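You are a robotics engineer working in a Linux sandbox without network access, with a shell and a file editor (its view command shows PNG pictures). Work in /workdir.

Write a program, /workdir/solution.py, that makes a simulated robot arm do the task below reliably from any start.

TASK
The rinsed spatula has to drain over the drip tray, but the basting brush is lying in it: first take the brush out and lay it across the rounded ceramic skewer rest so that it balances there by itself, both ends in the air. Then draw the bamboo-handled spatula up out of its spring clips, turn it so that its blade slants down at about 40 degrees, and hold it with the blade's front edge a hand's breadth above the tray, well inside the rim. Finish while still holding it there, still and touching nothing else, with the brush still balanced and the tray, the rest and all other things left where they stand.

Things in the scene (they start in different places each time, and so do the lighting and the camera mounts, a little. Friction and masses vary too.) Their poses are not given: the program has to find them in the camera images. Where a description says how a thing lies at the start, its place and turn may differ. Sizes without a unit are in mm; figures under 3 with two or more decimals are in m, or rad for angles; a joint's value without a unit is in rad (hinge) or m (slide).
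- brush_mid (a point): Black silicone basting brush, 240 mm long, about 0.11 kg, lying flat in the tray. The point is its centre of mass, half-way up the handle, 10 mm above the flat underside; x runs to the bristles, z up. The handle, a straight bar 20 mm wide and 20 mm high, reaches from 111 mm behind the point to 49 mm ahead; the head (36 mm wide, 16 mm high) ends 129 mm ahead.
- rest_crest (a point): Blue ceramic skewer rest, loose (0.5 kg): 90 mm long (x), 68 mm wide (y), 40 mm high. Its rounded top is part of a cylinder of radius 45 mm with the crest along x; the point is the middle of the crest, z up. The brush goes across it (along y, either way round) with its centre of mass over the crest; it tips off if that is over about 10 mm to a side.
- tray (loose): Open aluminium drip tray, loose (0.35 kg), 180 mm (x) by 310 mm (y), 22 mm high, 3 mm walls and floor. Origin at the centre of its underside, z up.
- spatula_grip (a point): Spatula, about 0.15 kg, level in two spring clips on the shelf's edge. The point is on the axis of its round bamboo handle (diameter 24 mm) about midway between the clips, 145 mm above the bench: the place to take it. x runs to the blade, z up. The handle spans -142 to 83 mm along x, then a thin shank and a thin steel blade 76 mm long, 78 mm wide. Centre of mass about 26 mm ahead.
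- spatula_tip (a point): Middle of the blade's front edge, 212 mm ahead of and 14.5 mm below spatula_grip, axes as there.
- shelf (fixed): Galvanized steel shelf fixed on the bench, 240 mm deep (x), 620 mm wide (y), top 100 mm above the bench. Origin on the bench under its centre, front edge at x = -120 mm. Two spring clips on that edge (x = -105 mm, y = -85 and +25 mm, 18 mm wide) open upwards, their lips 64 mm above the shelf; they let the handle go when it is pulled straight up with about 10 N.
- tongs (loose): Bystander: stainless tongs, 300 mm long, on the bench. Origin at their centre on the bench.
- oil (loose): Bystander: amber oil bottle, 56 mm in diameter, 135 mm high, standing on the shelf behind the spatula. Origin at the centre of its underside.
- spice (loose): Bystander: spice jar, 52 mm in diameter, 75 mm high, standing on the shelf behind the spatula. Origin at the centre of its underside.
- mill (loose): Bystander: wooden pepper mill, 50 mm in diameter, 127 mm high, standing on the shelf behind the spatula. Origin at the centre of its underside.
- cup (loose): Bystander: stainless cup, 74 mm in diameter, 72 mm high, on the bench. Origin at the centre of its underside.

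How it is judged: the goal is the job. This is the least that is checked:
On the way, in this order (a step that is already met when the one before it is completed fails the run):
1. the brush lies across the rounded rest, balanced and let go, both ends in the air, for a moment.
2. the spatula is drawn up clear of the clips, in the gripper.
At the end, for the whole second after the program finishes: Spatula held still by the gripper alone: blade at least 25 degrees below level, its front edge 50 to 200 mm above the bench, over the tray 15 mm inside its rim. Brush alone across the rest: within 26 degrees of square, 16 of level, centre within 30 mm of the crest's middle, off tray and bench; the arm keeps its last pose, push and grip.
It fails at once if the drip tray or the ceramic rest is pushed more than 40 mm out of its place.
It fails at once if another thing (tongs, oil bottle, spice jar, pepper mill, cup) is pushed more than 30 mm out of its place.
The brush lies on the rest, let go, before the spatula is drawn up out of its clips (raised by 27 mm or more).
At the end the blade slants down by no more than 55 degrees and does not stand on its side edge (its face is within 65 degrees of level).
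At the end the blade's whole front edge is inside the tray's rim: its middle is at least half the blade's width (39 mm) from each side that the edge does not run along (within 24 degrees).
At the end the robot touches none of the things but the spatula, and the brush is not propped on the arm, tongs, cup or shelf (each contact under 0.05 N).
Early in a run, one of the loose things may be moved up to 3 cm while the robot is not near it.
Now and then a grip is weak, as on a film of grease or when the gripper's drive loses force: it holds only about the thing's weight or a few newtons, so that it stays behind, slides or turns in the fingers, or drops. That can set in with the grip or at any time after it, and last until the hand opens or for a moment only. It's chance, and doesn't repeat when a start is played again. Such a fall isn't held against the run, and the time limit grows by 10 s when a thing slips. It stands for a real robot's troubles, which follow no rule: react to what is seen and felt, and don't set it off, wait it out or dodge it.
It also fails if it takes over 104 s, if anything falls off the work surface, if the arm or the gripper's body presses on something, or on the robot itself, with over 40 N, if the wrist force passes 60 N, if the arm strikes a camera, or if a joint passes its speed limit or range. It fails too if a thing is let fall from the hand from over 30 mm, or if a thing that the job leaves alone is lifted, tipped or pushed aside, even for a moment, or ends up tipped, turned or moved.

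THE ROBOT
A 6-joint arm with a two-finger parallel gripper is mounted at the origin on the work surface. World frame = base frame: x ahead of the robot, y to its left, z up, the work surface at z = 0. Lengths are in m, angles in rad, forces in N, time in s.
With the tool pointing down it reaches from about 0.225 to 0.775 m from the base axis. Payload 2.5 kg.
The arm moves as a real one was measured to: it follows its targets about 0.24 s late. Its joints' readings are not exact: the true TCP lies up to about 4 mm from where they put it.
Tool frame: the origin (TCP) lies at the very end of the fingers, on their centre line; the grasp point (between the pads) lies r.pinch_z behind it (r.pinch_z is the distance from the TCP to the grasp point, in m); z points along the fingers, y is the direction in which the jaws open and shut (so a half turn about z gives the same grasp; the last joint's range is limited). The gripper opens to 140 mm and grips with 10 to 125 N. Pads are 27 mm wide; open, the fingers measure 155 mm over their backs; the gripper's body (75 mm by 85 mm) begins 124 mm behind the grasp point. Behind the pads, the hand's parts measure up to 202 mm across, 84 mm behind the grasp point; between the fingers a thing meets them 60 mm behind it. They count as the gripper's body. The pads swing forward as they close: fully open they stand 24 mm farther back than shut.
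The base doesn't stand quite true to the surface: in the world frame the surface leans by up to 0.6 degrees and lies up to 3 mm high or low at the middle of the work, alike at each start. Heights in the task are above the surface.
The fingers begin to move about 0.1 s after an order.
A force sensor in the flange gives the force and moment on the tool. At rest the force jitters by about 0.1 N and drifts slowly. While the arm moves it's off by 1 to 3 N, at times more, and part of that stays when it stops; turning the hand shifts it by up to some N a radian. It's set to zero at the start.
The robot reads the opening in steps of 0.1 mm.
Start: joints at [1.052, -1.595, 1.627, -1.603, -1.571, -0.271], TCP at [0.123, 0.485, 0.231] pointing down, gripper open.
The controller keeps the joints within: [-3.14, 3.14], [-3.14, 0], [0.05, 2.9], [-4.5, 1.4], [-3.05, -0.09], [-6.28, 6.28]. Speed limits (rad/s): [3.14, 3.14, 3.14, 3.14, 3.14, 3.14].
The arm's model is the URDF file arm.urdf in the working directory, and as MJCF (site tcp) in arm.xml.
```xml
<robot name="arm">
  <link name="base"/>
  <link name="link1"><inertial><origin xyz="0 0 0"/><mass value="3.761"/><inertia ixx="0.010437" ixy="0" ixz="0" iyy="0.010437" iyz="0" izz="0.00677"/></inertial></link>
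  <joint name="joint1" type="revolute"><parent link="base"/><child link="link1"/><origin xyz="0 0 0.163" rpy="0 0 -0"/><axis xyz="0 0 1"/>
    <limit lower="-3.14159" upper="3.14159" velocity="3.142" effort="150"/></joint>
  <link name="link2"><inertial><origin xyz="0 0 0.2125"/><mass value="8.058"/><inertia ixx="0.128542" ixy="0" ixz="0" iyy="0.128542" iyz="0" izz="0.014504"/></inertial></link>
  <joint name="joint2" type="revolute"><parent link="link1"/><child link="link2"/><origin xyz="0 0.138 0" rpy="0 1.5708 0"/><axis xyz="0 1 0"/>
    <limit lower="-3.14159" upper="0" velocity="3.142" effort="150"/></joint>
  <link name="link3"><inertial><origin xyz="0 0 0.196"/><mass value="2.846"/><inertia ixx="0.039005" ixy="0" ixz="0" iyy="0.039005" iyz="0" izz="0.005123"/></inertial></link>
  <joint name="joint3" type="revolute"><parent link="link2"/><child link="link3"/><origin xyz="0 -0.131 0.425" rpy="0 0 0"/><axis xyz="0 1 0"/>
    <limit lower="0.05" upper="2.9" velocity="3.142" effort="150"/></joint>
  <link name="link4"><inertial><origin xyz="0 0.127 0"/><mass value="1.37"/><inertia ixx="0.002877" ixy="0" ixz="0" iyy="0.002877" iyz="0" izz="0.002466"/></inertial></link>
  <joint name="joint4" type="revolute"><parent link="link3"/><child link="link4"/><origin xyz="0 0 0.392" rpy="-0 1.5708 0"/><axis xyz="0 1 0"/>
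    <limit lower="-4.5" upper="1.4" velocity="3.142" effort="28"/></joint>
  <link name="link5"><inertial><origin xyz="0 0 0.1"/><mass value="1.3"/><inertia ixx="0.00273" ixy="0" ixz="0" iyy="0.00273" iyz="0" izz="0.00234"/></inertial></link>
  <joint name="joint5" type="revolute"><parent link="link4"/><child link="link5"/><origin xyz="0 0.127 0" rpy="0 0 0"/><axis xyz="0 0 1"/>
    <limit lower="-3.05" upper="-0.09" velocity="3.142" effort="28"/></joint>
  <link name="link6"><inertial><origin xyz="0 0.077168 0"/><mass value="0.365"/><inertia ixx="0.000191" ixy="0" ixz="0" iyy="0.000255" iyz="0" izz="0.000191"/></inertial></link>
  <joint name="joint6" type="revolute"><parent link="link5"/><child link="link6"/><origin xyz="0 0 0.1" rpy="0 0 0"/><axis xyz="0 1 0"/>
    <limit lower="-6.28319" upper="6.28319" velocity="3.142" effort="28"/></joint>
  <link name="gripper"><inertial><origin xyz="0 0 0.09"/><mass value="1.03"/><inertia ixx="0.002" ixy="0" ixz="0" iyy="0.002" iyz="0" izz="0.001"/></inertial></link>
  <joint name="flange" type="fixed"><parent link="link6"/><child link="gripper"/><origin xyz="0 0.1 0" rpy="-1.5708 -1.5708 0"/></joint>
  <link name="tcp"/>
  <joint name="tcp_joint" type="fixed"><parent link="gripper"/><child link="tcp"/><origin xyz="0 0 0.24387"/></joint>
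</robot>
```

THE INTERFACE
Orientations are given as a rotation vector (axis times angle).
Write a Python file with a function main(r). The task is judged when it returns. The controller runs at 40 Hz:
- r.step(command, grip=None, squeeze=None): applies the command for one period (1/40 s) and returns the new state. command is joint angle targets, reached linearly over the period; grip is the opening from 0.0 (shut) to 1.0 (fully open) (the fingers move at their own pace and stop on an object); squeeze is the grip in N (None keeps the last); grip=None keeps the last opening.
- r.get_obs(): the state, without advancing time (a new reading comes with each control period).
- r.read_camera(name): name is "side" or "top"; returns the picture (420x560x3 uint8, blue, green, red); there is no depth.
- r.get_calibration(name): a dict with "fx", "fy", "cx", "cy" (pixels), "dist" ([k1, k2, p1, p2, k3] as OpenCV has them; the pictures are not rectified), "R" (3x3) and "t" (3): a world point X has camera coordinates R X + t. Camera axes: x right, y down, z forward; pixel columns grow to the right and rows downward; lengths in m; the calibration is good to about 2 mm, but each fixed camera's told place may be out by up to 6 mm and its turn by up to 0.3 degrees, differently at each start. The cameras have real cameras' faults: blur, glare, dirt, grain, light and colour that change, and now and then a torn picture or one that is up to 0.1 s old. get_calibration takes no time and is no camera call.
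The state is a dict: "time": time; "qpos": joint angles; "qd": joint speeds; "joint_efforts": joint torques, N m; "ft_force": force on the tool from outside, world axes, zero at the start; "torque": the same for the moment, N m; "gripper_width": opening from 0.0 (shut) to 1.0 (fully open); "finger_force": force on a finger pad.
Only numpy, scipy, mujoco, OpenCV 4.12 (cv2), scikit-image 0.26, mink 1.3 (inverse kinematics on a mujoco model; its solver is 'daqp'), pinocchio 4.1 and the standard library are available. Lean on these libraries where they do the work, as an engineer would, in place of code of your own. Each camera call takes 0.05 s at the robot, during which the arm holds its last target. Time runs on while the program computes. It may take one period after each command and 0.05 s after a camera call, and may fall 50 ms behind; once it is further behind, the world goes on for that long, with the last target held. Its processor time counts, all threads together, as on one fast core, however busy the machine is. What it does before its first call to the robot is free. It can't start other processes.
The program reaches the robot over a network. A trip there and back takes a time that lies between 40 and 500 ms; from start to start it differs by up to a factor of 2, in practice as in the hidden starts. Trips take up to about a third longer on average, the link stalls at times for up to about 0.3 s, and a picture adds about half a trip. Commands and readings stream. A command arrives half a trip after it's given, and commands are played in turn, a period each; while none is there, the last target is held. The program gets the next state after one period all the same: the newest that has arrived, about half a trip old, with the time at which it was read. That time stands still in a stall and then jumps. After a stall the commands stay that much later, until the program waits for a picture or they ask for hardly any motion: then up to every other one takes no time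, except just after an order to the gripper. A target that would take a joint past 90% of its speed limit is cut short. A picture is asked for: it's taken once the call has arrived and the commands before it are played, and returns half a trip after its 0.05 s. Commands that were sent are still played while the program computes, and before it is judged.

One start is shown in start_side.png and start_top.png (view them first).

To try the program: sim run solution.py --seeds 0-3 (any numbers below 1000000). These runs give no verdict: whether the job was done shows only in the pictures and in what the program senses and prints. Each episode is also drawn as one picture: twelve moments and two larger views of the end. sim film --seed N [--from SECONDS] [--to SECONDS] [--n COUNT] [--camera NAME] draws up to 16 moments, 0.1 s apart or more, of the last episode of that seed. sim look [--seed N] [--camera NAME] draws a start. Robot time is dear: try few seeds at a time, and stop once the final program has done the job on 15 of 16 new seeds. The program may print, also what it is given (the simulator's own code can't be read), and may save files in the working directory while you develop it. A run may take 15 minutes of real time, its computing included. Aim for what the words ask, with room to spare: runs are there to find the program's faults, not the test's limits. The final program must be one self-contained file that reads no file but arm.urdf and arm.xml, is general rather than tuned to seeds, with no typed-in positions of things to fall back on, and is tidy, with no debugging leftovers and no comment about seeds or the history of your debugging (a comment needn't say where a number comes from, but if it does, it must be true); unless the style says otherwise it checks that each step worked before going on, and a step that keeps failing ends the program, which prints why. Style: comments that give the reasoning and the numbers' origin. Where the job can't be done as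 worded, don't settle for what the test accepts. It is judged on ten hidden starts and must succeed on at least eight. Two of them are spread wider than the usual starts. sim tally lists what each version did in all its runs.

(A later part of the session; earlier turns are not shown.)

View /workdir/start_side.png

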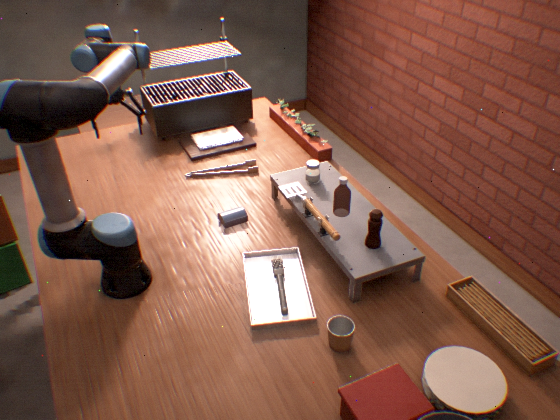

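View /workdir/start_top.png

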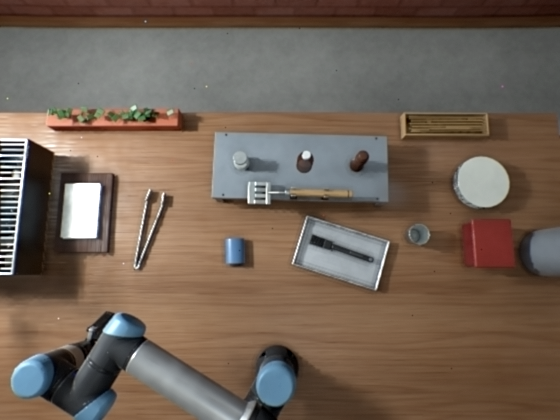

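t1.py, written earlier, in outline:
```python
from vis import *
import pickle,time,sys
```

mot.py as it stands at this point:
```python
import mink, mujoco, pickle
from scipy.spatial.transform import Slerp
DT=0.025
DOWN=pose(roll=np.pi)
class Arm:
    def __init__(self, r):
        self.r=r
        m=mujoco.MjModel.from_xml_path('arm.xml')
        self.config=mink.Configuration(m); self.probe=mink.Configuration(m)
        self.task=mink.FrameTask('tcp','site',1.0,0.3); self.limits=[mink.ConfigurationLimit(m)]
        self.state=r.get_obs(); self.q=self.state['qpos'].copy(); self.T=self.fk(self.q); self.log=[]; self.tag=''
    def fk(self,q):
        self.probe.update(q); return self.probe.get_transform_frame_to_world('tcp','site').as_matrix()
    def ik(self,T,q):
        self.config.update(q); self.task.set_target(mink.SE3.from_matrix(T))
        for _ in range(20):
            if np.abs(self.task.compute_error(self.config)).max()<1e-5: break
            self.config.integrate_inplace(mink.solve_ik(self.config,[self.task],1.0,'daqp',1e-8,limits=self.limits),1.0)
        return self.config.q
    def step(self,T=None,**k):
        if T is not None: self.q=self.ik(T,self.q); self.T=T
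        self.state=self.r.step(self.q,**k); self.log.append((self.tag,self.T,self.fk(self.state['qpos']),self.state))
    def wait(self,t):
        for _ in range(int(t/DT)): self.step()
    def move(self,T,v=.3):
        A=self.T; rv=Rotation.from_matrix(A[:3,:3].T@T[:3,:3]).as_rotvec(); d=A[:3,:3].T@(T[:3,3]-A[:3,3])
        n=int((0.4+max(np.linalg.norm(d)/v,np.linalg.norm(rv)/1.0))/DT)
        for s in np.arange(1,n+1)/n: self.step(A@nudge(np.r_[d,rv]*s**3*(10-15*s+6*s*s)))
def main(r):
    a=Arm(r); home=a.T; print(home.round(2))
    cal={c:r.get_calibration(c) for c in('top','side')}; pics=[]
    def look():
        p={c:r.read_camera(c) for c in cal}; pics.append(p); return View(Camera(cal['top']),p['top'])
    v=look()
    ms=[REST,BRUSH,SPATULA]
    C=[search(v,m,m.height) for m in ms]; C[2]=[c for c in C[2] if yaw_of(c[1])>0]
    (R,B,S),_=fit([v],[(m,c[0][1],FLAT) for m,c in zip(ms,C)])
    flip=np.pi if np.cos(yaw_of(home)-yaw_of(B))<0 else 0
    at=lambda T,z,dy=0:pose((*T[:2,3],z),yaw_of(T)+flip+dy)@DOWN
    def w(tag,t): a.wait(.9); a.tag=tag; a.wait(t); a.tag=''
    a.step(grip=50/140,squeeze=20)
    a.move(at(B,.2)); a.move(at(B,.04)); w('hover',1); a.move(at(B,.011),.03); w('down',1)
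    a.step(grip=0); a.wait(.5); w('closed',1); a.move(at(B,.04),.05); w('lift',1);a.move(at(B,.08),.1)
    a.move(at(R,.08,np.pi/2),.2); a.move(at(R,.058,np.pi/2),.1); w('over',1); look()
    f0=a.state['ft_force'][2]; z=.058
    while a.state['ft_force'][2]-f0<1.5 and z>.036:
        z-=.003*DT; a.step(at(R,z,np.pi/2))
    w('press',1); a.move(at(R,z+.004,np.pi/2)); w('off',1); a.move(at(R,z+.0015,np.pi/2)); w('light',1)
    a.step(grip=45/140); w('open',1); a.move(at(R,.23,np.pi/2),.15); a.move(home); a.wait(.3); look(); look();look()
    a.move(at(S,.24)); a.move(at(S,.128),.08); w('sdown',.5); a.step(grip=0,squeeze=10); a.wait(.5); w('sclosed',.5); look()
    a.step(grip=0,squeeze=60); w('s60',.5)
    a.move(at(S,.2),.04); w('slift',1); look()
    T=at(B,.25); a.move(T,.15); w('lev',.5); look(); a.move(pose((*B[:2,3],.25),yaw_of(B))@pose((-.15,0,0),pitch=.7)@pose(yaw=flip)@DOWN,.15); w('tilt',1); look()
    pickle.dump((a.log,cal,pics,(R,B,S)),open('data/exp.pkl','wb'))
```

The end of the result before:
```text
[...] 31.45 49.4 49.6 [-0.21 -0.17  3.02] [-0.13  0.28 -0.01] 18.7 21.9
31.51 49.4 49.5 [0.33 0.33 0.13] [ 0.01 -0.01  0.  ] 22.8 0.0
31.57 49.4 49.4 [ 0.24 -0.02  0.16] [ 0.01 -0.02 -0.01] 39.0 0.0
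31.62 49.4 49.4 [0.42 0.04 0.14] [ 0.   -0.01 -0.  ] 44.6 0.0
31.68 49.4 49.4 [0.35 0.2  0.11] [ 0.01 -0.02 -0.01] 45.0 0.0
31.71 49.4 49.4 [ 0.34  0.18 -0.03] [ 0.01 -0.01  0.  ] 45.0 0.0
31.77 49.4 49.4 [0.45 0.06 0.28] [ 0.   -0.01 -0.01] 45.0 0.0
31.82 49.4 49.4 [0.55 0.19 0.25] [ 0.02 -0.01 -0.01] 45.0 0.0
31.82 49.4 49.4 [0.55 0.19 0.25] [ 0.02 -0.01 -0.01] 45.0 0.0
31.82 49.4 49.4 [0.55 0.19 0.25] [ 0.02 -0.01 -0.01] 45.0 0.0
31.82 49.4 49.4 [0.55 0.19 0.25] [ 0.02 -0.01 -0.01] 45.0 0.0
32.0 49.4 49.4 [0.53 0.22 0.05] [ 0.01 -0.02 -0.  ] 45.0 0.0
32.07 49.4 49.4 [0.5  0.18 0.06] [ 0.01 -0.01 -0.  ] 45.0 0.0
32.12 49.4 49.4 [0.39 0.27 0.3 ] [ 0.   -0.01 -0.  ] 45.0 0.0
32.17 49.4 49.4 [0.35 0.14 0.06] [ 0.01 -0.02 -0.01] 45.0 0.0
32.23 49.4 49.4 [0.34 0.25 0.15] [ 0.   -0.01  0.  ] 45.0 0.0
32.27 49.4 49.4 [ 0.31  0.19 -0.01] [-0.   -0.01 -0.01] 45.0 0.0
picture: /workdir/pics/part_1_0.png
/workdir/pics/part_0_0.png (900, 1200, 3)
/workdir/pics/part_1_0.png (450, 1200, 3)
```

```bash
cd /workdir; sim film --seed 0 --from 31.3 --to 34.3 --n 16 --camera side; python3 - <<'E'
from t1 import *
a=cv2.imread('pics/part_2_0.png');print(a.shape)
w=a.shape[1]//4;h=w*3//4
C=[cv2.resize(a[i*h:,j*w:][int(h*.33):int(h*.53),int(w*.35):int(w*.5)],(225,225),interpolation=cv2.INTER_CUBIC) for i in range(4) for j in range(4)]
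log,cal,pics,(R,B,S)=pickle.load(open('data/exp0.pkl','rb'))
V=[View(Camera(cal[c]),pics[0][c]) for c in cal]
ms=[SHELF,TRAY,REST]
P,su=fit(V,[(m,search(V[0],m,m.height)[0][1],FLAT) for m in ms],(0.0035,)*3+(0.003,)*3,(7,5,4,3,2,2,1.5,1.5))
R=P[2];E=R@pose((0,0,.0185),np.pi/2)
v=View(V[1].camera,pics[1]['side']);u=np.int32(v.camera.project(R[:3,3]));bx=(u[0]-45,u[1]-35,u[0]+45,u[1]+25)
cv2.imwrite('m.png',np.vstack([np.hstack(C[:8]),np.hstack(C[8:]),np.hstack([draw(v,[(REST,R),(BRUSH,E)],bx,10),draw(v,[],bx,10)])]))
v=View(Camera(cal['top']),pics[0]['top']);print(f(fit([v],[(REST,search(v,REST,.04)[0][1],FLAT)])[0][0]),f(R))
E
```

View /workdir/m.png

```text
picture: /workdir/pics/part_2_0.png
(900, 1200, 3)
[519.5 300.4  40.  -17.7] [516.8 304.3  40.2 -17.9]
```

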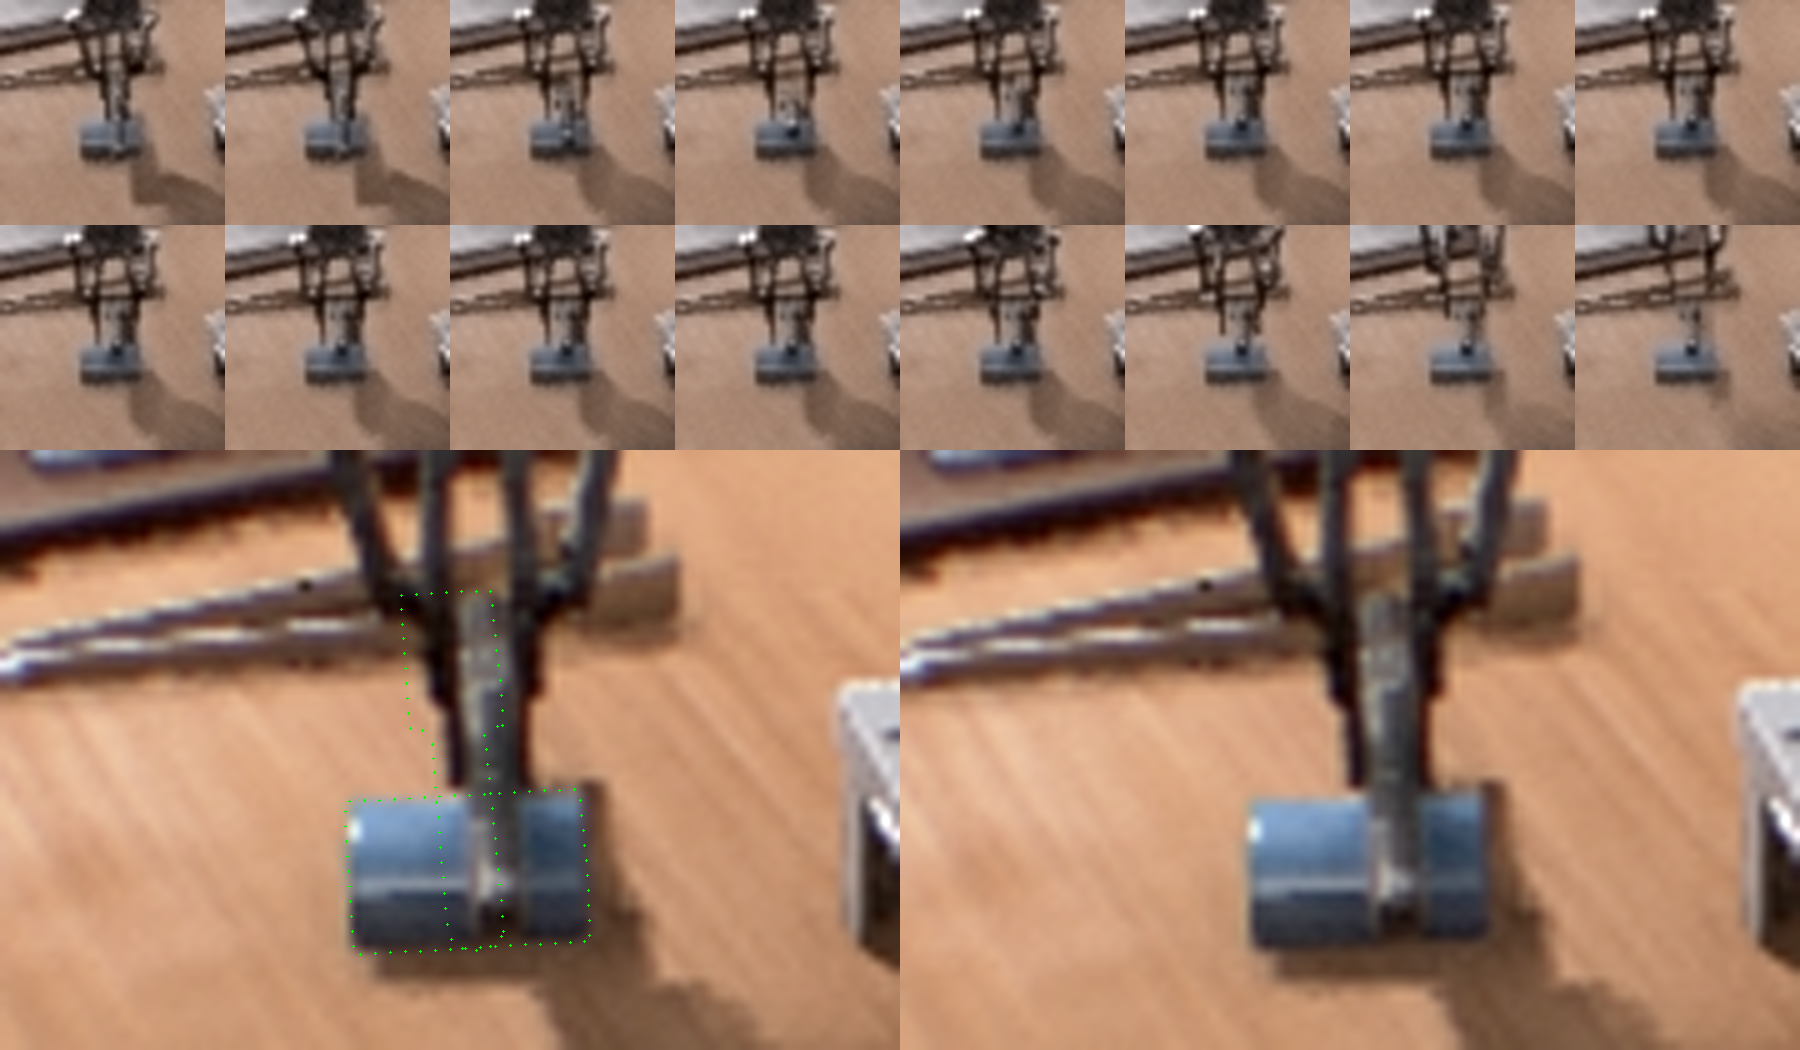

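```bash
cd /workdir; rm pics/part*; for t in "21 26" "28.5 31.4" "31.5 31.6" "31.7 31.8" "31.9 32.0" "32.2 32.6"; do set -- $t; sim film --seed 0 --from $1 --to $2 --n 2 --camera side; done; python3 - <<'E'
import cv2,glob,numpy as np,os
C=[]
for f in sorted(glob.glob('pics/part*'),key=os.path.getmtime):
    a=cv2.imread(f)
    C+=[cv2.resize(a[155:225,j*600+225:j*600+285],None,fx=5,fy=5,interpolation=cv2.INTER_CUBIC) for j in (0,1)]
cv2.imwrite('m.png',np.vstack([np.hstack(C[:6]),np.hstack(C[6:])]))
E
```

View /workdir/m.png

```text
picture: /workdir/pics/part_0_0.png
picture: /workdir/pics/part_1_0.png
picture: /workdir/pics/part_2_0.png
picture: /workdir/pics/part_3_0.png
picture: /workdir/pics/part_4_0.png
picture: /workdir/pics/part_5_0.png
```

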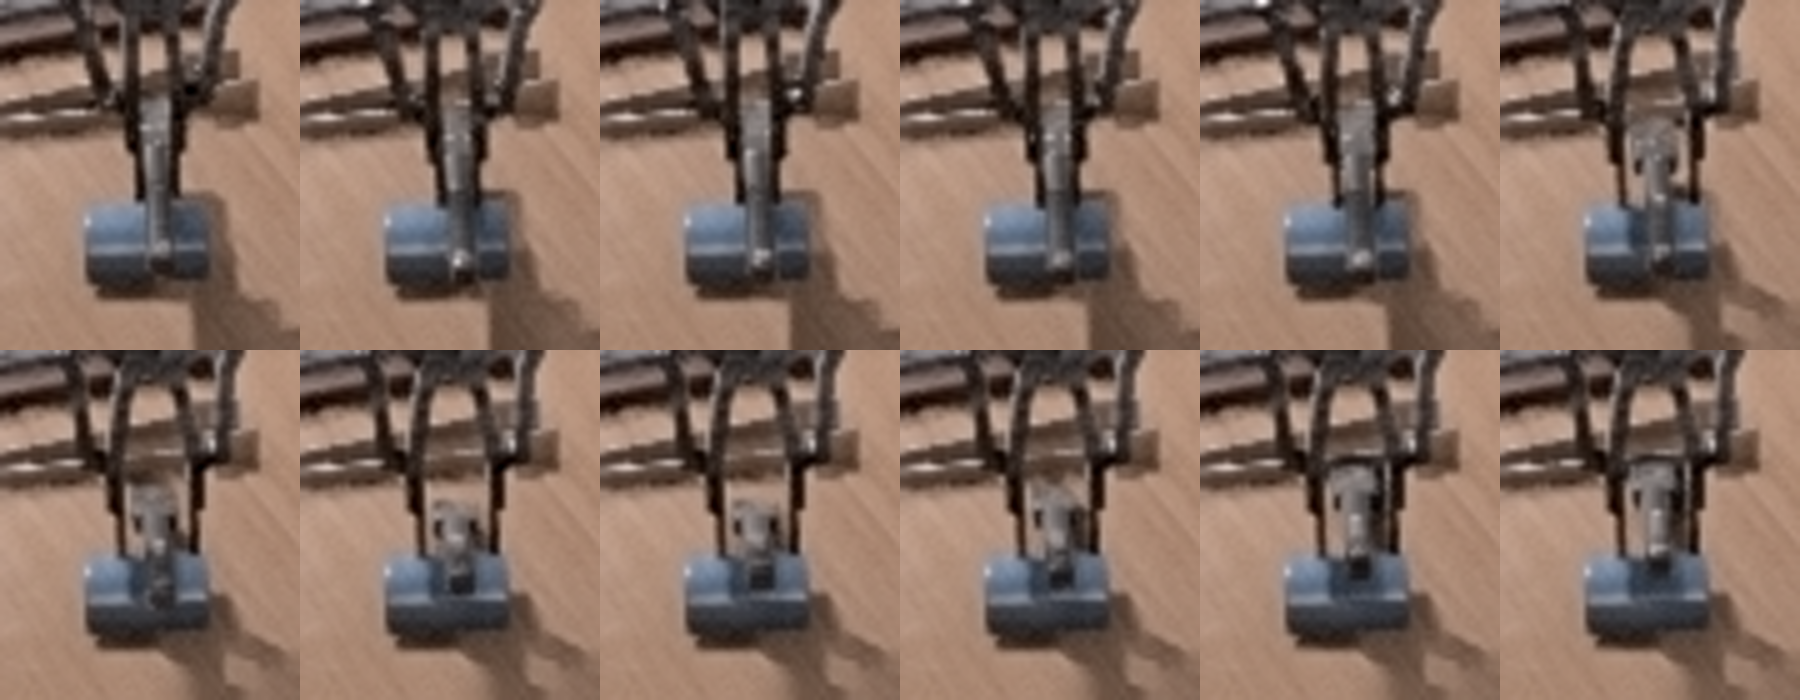

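```bash
cd /workdir; python3 - <<'E'
s=open('mot.py').read()
i=s.index("    a.step(grip=50/140");
s=s[:i]+'''    a.step(grip=50/140,squeeze=20)
    a.move(at(B,.2)); a.move(at(B,.03)); a.move(at(B,.009),.03); w('down',1)
    a.tag='closing'
    for g in np.arange(50,15,-1): a.step(grip=g/140)
    a.step(grip=0,squeeze=40); a.wait(.5); a.tag=''; a.move(at(B,.07),.1); w('lift',1)
    R0=R
    a.move(at(R,.07,np.pi/2),.2); zc=.050
    for off in (.005,-.005,0):
        R=R0@pose((0,off,0)); z=zc+.002
        a.move(at(R,z,np.pi/2),.1); w('over',.6)
        f0=a.state['ft_force'][2]
        while a.state['ft_force'][2]-f0<1.5 and z>.036:
            z=max(z-.003*DT,a.log[-1][2][2,3]-.0015); a.step(at(R,z,np.pi/2))
        zc=a.log[-1][2][2,3]
        w('press',.6); a.move(at(R,zc+.002,np.pi/2)); w('off',.6)
    a.move(at(R,zc,np.pi/2)); w('light',.3); look()
    a.tag='opening'
    for g in np.arange(17,23,.15): a.step(grip=g/140)
    a.step(grip=40/140); a.tag=''
    for _ in range(6): pics.append({'side':r.read_camera('side')})
    w('open',1); a.move(at(R,.2,np.pi/2),.15); a.move(pose((.22,.18,.2),yaw_of(a.T))@DOWN); a.wait(.3); look();look()
    pickle.dump((a.log,cal,pics,(R,B,S)),open('data/exp.pkl','wb'))
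'''
open('mot2.py','w').write(s)
E
cat > pl2.py <<'E'
from t1 import *
import itertools
np.set_printoptions(precision=3)
rows=[]
for n in sys.argv[1:]:
    log,cal,pics,(R,B,S)=pickle.load(open(f'data/expb{n}.pkl','rb'));print(f(R),f(B))
    for tag,g in itertools.groupby(log,lambda l:l[0]):
        g=list(g)
        if not tag: continue
        Q=pose(yaw=yaw_of(g[-1][1]))[:3,:3]
        W=np.array([np.r_[l[3]['ft_force']@Q,l[3]['torque']@Q] for l in g]);w=W.mean(0)
        if tag=='closing': print([(round(l[3]['gripper_width']*140),round(float(x[3]-W[0,3]),2)) for l,x in zip(g,W)][10:55]);continue
        x=''
        if tag in('press','off'): d=w-last; x=(-.350*d[0]-d[4])/d[2]*1e3
        print('%8s'%tag,round(g[-1][2][2,3]*1e3,1),w,'resid',round((w[4]+.035*w[0])*1e3,1),x);last=w
    o=[]
    for c,p in [('side',p) for p in pics[1:]]+[('top',pics[-1])]:
        v=View(Camera(cal[c]),p[c]); u=np.int32(v.camera.project(R[:3,3])); h=25 if c=='side' else 50
        o.append(draw(v,[],(u[0]-h,u[1]-35,u[0]+h,u[1]+35),3))
    rows.append(np.hstack(o))
cv2.imwrite('m.png',np.vstack(rows))
E
cat vis.py mot2.py > exp.py; for s in 0 6; do sim run exp.py --seeds $s | head -2; cp data/exp.pkl data/expb$s.pkl; done; python3 pl2.py 0 6
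```

View /workdir/m.png

```text
seed 0: ran (49.25 s, 0.22 s of it while the program computed)
  peaks (forces smoothed over 0.04 s; joint_speed as a share of its limit): {'wrist_N': 16.1, 'joint_speed': 0.54}
seed 6: ran (48.53 s, 0.24 s of it while the program computed)
  peaks (forces smoothed over 0.04 s; joint_speed as a share of its limit): {'wrist_N': 20.1, 'joint_speed': 0.36}
[519.5 300.4  40.  -17.7] [ 425.3 -123.8   12.7   97.7]
    down 9.0 [ 0.531  2.677  0.052  0.095 -0.015  0.001] resid 3.7 
[(50, -0.02), (50, -0.01), (50, -0.01), (50, -0.01), (49, -0.01), (47, -0.01), (46, -0.0), (45, -0.0), (44, -0.02), (43, -0.01), (42, -0.01), (41, -0.02), (40, 0.0), (39, -0.01), (38, -0.0), (37, -0.01), (36, -0.0), (35, -0.01), (34, -0.01), (33, -0.02), (32, -0.0), (31, -0.02), (30, -0.01), (29, -0.01), (28, 0.04), (27, -0.02), (26, -0.01), (26, 0.26), (24, -0.01), (23, -0.05), (22, -0.03), (21, 0.0), (20, -0.05), (20, 0.01), (19, -0.02), (18, 0.08), (18, 0.07), (18, 0.12), (18, 0.11), (18, 0.1), (18, 0.1), (18, 0.1), (18, 0.04), (18, 0.06), (18, 0.06)]
    lift 70.0 [ 0.455  2.692 -0.216  0.092 -0.013  0.004] resid 2.6 
    over 52.0 [-0.112 -0.356  0.192 -0.01   0.006 -0.001] resid 1.7 
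   press 41.7 [-2.483  3.232 15.667  1.28   1.078 -0.032] resid 990.9 -15.654305773086799
     off 43.9 [ 0.417 -0.423 -0.049 -0.014 -0.011 -0.005] resid 3.2 -4.725950940830347
    over 43.9 [ 0.339 -0.302  0.163 -0.01  -0.01  -0.005] resid 1.6 
   press 41.7 [-2.65   3.135 14.154  1.181  0.89   0.008] resid 797.7 10.398972294758302
     off 43.9 [ 0.289 -0.351 -0.052 -0.014 -0.009 -0.004] resid 1.3 9.122147440104442
    over 43.9 [-0.028 -0.426  0.234 -0.012 -0.001 -0.002] resid -1.8 
   press 41.7 [-2.635  3.266 14.954  1.225  0.973 -0.01 ] resid 880.4 -4.148149946779717
     off 43.9 [ 0.    -0.328 -0.045 -0.014  0.001 -0.   ] resid 1.4 -3.270271280753142
   light 42.0 [-0.16  -0.313  0.71   0.054  0.054 -0.001] resid 48.0 
 opening 42.0 [ 0.086 -0.845  0.751 -0.127  0.014 -0.001] resid 17.2 
    open 41.9 [ 0.228 -0.47   0.172 -0.013 -0.008 -0.003] resid -0.2 
[ 445.9 -200.9   40.    21.5] [489.7 287.1  12.8  95.7]
    down 9.0 [ 0.457  1.733  0.353  0.041 -0.005 -0.024] resid 11.1 
[(50, -0.01), (50, -0.01), (50, 0.0), (49, -0.0), (48, -0.01), (47, -0.0), (46, -0.01), (45, 0.0), (44, 0.0), (43, -0.01), (42, -0.0), (42, -0.01), (41, -0.01), (39, -0.0), (38, 0.0), (37, -0.0), (36, -0.0), (36, -0.01), (35, -0.01), (35, 0.0), (33, 0.0), (32, -0.01), (31, -0.01), (30, 0.0), (29, -0.0), (28, -0.01), (27, 0.01), (26, -0.0), (25, -0.0), (24, 0.0), (23, -0.01), (22, -0.01), (21, -0.02), (20, 0.08), (19, 0.59), (19, 0.01), (18, 0.02), (18, 0.08), (18, 0.06), (18, 0.07), (18, 0.06), (18, 0.06), (18, 0.07), (18, 0.07), (18, 0.07)]
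    lift 69.9 [ 0.208  1.406 -1.482  0.046 -0.004 -0.024] resid 2.9 
    over 51.9 [ 1.182  2.371 -0.717  0.057 -0.017 -0.018] resid 24.3 
   press 44.1 [ 5.441  4.47  19.609  0.84  -1.438 -0.012] resid -1247.1 -3.4565971300352496
     off 46.3 [ 1.145  2.341 -1.226  0.071 -0.025 -0.018] resid 15.2 -4.360602439866202
    over 46.3 [ 1.333  2.508 -1.057  0.072 -0.029 -0.016] resid 17.6 
   press 44.1 [ 4.791  4.242 16.701  0.745 -1.364  0.009] resid -1195.9 6.986466003662463
     off 46.3 [ 1.407  2.266 -1.106  0.064 -0.031 -0.012] resid 18.6 8.34000952501307
    over 46.3 [ 1.159  2.328 -1.216  0.07  -0.026 -0.021] resid 14.1 
   press 44.1 [ 5.496  4.967 19.655  0.882 -1.54  -0.006] resid -1347.3 -0.2363705135053246
     off 46.3 [ 1.24   2.297 -1.017  0.065 -0.025 -0.014] resid 18.3 1.2054651810019408
   light 44.4 [ 1.583  2.56   0.58   0.14  -0.151 -0.017] resid -96.0 
 opening 44.4 [ 1.366  2.432 -0.062  0.099 -0.082 -0.019] resid -34.5 
    open 44.4 [ 1.252  2.415 -0.015  0.075 -0.036 -0.017] resid 7.8
```

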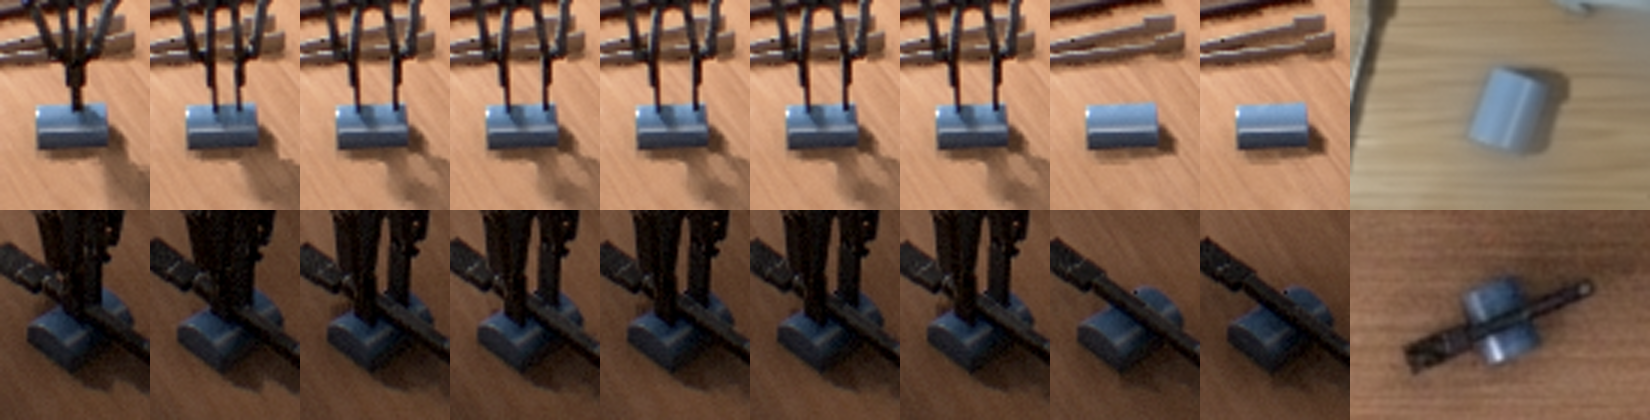

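```bash
cd /workdir; python3 - <<'E'
from t1 import *
log,cal,pics,_=pickle.load(open('data/expb0.pkl','rb'))
i=[k for k,l in enumerate(log) if l[0]=='closing'][-1]
for l in log[i-12:i+70:2]:
    s=l[3];print(round(s['time'],2),round(l[1][2,3]*1e3,1),round(l[2][2,3]*1e3,1),s['ft_force'],s['torque'],round(s['gripper_width']*140,1),round(s['finger_force'],1))
a=pics[-1]
log,cal,pics,_=pickle.load(open('data/expb6.pkl','rb'))
i=[k for k,l in enumerate(log) if l[0]=='opening'][0]
print()
for l in log[i:i+42:2]:
    s=l[3];print(round(s['time'],2),round(l[1][2,3]*1e3,1),round(l[2][2,3]*1e3,1),s['ft_force'],s['torque'],round(s['gripper_width']*140,1),round(s['finger_force'],1))
b=pics[-1]
cv2.imwrite('m.png',np.vstack([np.hstack([x['top'],x['side']]) for x in(a,b)]))
E
```

View /workdir/m.png

```text
8.47 9.0 9.0 [-2.81 -0.07  2.77] [-0.01  0.11  0.04] 19.6 7.8
8.52 9.0 9.2 [-2.78  0.04  3.45] [ 0.02  0.18 -0.01] 18.3 29.8
8.57 9.0 9.2 [-2.88  0.46  3.64] [0.07 0.23 0.01] 17.8 39.2
8.62 9.0 9.2 [-2.82  0.3   3.87] [0.09 0.21 0.01] 17.8 39.2
8.67 9.0 9.2 [-2.92  0.22  3.84] [0.09 0.22 0.  ] 17.8 39.2
8.71 9.0 9.2 [-2.7   0.18  3.38] [0.03 0.16 0.02] 17.8 39.3
8.78 9.0 9.1 [-1.83 -0.16 -0.4 ] [-0.04  0.05  0.01] 19.4 12.6
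8.82 9.1 9.0 [-2.53  0.05  0.17] [-0.02  0.04 -0.  ] 19.9 3.1
8.87 9.5 9.0 [-2.57  0.12  0.21] [-0.01  0.05 -0.  ] 19.9 2.3
8.9 10.6 9.0 [-2.67  0.11  0.22] [-0.    0.06  0.  ] 19.9 2.2
8.96 12.5 9.0 [-2.33  0.11  0.36] [-0.01  0.06  0.01] 19.9 2.2
9.03 15.3 9.0 [-2.49  0.1   0.35] [-0.01  0.07  0.  ] 19.9 2.2
9.07 18.9 9.0 [-2.44  0.08  0.27] [-0.03  0.05  0.01] 19.9 2.2
9.12 23.3 9.1 [-2.52  0.19  0.05] [-0.02  0.06  0.  ] 19.9 2.1
9.15 28.4 9.1 [-2.46  0.07 -0.18] [-0.01  0.05  0.  ] 19.9 2.1
9.22 33.8 9.6 [-2.7  -0.06 -0.6 ] [ 0.01  0.06 -0.  ] 19.9 2.1
9.27 39.5 10.2 [-2.24  0.12 -0.27] [0.01 0.06 0.  ] 19.9 2.1
9.32 45.2 11.4 [-2.53  0.11 -0.76] [0.02 0.05 0.  ] 19.9 2.0
9.37 50.6 13.2 [-2.32  0.2  -0.87] [0.01 0.05 0.01] 19.9 1.9
9.43 55.7 16.1 [-2.72  0.21 -0.21] [-0.    0.07  0.01] 19.9 1.8
9.45 60.1 17.7 [-2.77  0.15 -0.42] [-0.    0.08  0.02] 19.9 1.7
9.53 63.7 23.3 [-2.9   0.21 -1.06] [-0.01  0.14  0.  ] 19.8 1.5
9.57 66.5 27.7 [-2.51  0.01 -0.61] [0.   0.11 0.  ] 3.6 0.0
9.62 68.4 31.7 [-1.81 -0.04 -0.03] [0.  0.1 0. ] 0.2 0.0
9.68 69.5 37.3 [-2.35 -0.72  0.79] [-0.02  0.08  0.  ] 0.0 0.0
9.71 69.9 40.2 [-3.02 -0.08 -0.62] [-0.01  0.1   0.  ] 0.0 0.0
9.78 70.0 45.8 [-2.83  0.12 -0.27] [0.  0.1 0. ] 0.0 0.0
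9.82 70.0 49.3 [-2.45  0.13 -0.52] [-0.    0.09  0.01] 0.0 0.0
9.88 70.0 54.0 [-3.11  0.25  0.03] [-0.01  0.1  -0.  ] 0.0 0.0
9.93 70.0 57.7 [-2.73  0.28 -0.28] [-0.    0.1   0.01] 0.0 0.0
9.96 70.0 59.9 [-3.27 -0.06 -0.29] [-0.   0.1  0. ] 0.0 0.0
10.01 70.0 62.7 [-3.31  0.4  -0.6 ] [-0.    0.11  0.  ] 0.0 0.0
10.07 70.0 65.5 [-2.95  0.58  0.01] [0.   0.09 0.  ] 0.0 0.0
10.12 70.0 66.7 [-2.27  0.19 -0.2 ] [0.01 0.1  0.  ] 0.0 0.0
10.18 70.0 67.9 [-2.62  0.39 -0.04] [-0.01  0.09 -0.01] 0.0 0.0
10.22 70.0 68.6 [-3.05  0.35 -0.04] [-0.   0.1  0. ] 0.0 0.0
10.26 70.0 68.9 [-3.05  0.16 -0.33] [-0.01  0.09  0.  ] 0.0 0.0
10.31 70.0 69.3 [-2.69 -0.24 -0.37] [0.01 0.1  0.01] 0.0 0.0
10.37 70.0 69.6 [-2.85 -0.11 -0.2 ] [-0.    0.09  0.01] 0.0 0.0
10.43 70.0 69.7 [-2.5  -0.01 -0.15] [-0.01  0.1   0.01] 0.0 0.0
10.47 70.0 69.8 [-2.62 -0.07 -0.12] [-0.01  0.1   0.01] 0.0 0.0

37.28 44.4 44.4 [-3.03  0.38  0.55] [ 0.1   0.19 -0.02] 17.9 39.1
37.33 44.4 44.4 [-2.96  0.59  0.61] [ 0.09  0.19 -0.02] 17.9 39.1
37.38 44.4 44.4 [-2.94  0.66  0.6 ] [ 0.09  0.19 -0.01] 17.9 39.1
37.43 44.4 44.4 [-2.89  0.44  0.63] [ 0.09  0.19 -0.02] 17.9 39.1
37.48 44.4 44.4 [-3.12  0.54  0.66] [ 0.09  0.18 -0.02] 17.9 39.1
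37.52 44.4 44.4 [-3.04  0.63  0.68] [ 0.1   0.18 -0.02] 17.9 39.1
37.58 44.4 44.4 [-2.97  0.55  0.72] [ 0.1   0.19 -0.01] 17.9 39.1
37.63 44.4 44.4 [-3.03  0.47  0.63] [ 0.09  0.19 -0.02] 17.9 39.1
37.67 44.4 44.4 [-2.99  0.53  0.42] [ 0.08  0.17 -0.02] 17.9 38.4
37.73 44.4 44.4 [-2.47  0.48  0.03] [ 0.02  0.11 -0.01] 18.1 33.9
37.78 44.4 44.4 [-2.67  0.13 -0.64] [-0.    0.05 -0.02] 18.4 29.1
37.83 44.4 44.4 [-2.51  0.15 -0.98] [-0.01  0.06 -0.01] 18.6 24.4
37.88 44.4 44.4 [-2.55  0.26 -0.98] [-0.01  0.06 -0.02] 19.0 20.0
37.93 44.4 44.3 [-2.83  0.46 -1.12] [-0.01  0.07 -0.02] 19.2 14.8
37.98 44.4 44.3 [-2.66  0.24 -1.08] [ 0.    0.07 -0.02] 19.4 12.1
38.03 44.4 44.3 [-2.69  0.36 -1.15] [ 0.01  0.08 -0.02] 19.7 6.8
38.08 44.4 44.3 [-2.57  0.28 -1.08] [ 0.    0.06 -0.03] 19.9 2.8
38.12 44.4 44.4 [-2.66  0.19  0.09] [ 0.02  0.06 -0.01] 20.1 0.0
38.18 44.4 44.4 [-2.66  0.19 -0.07] [-0.    0.09 -0.02] 20.5 0.0
38.23 44.4 44.4 [-2.72  0.14 -0.05] [-0.01  0.08 -0.02] 20.8 0.0
38.28 44.4 44.4 [-2.42  0.36  0.07] [-0.    0.08 -0.02] 21.1 0.0
```

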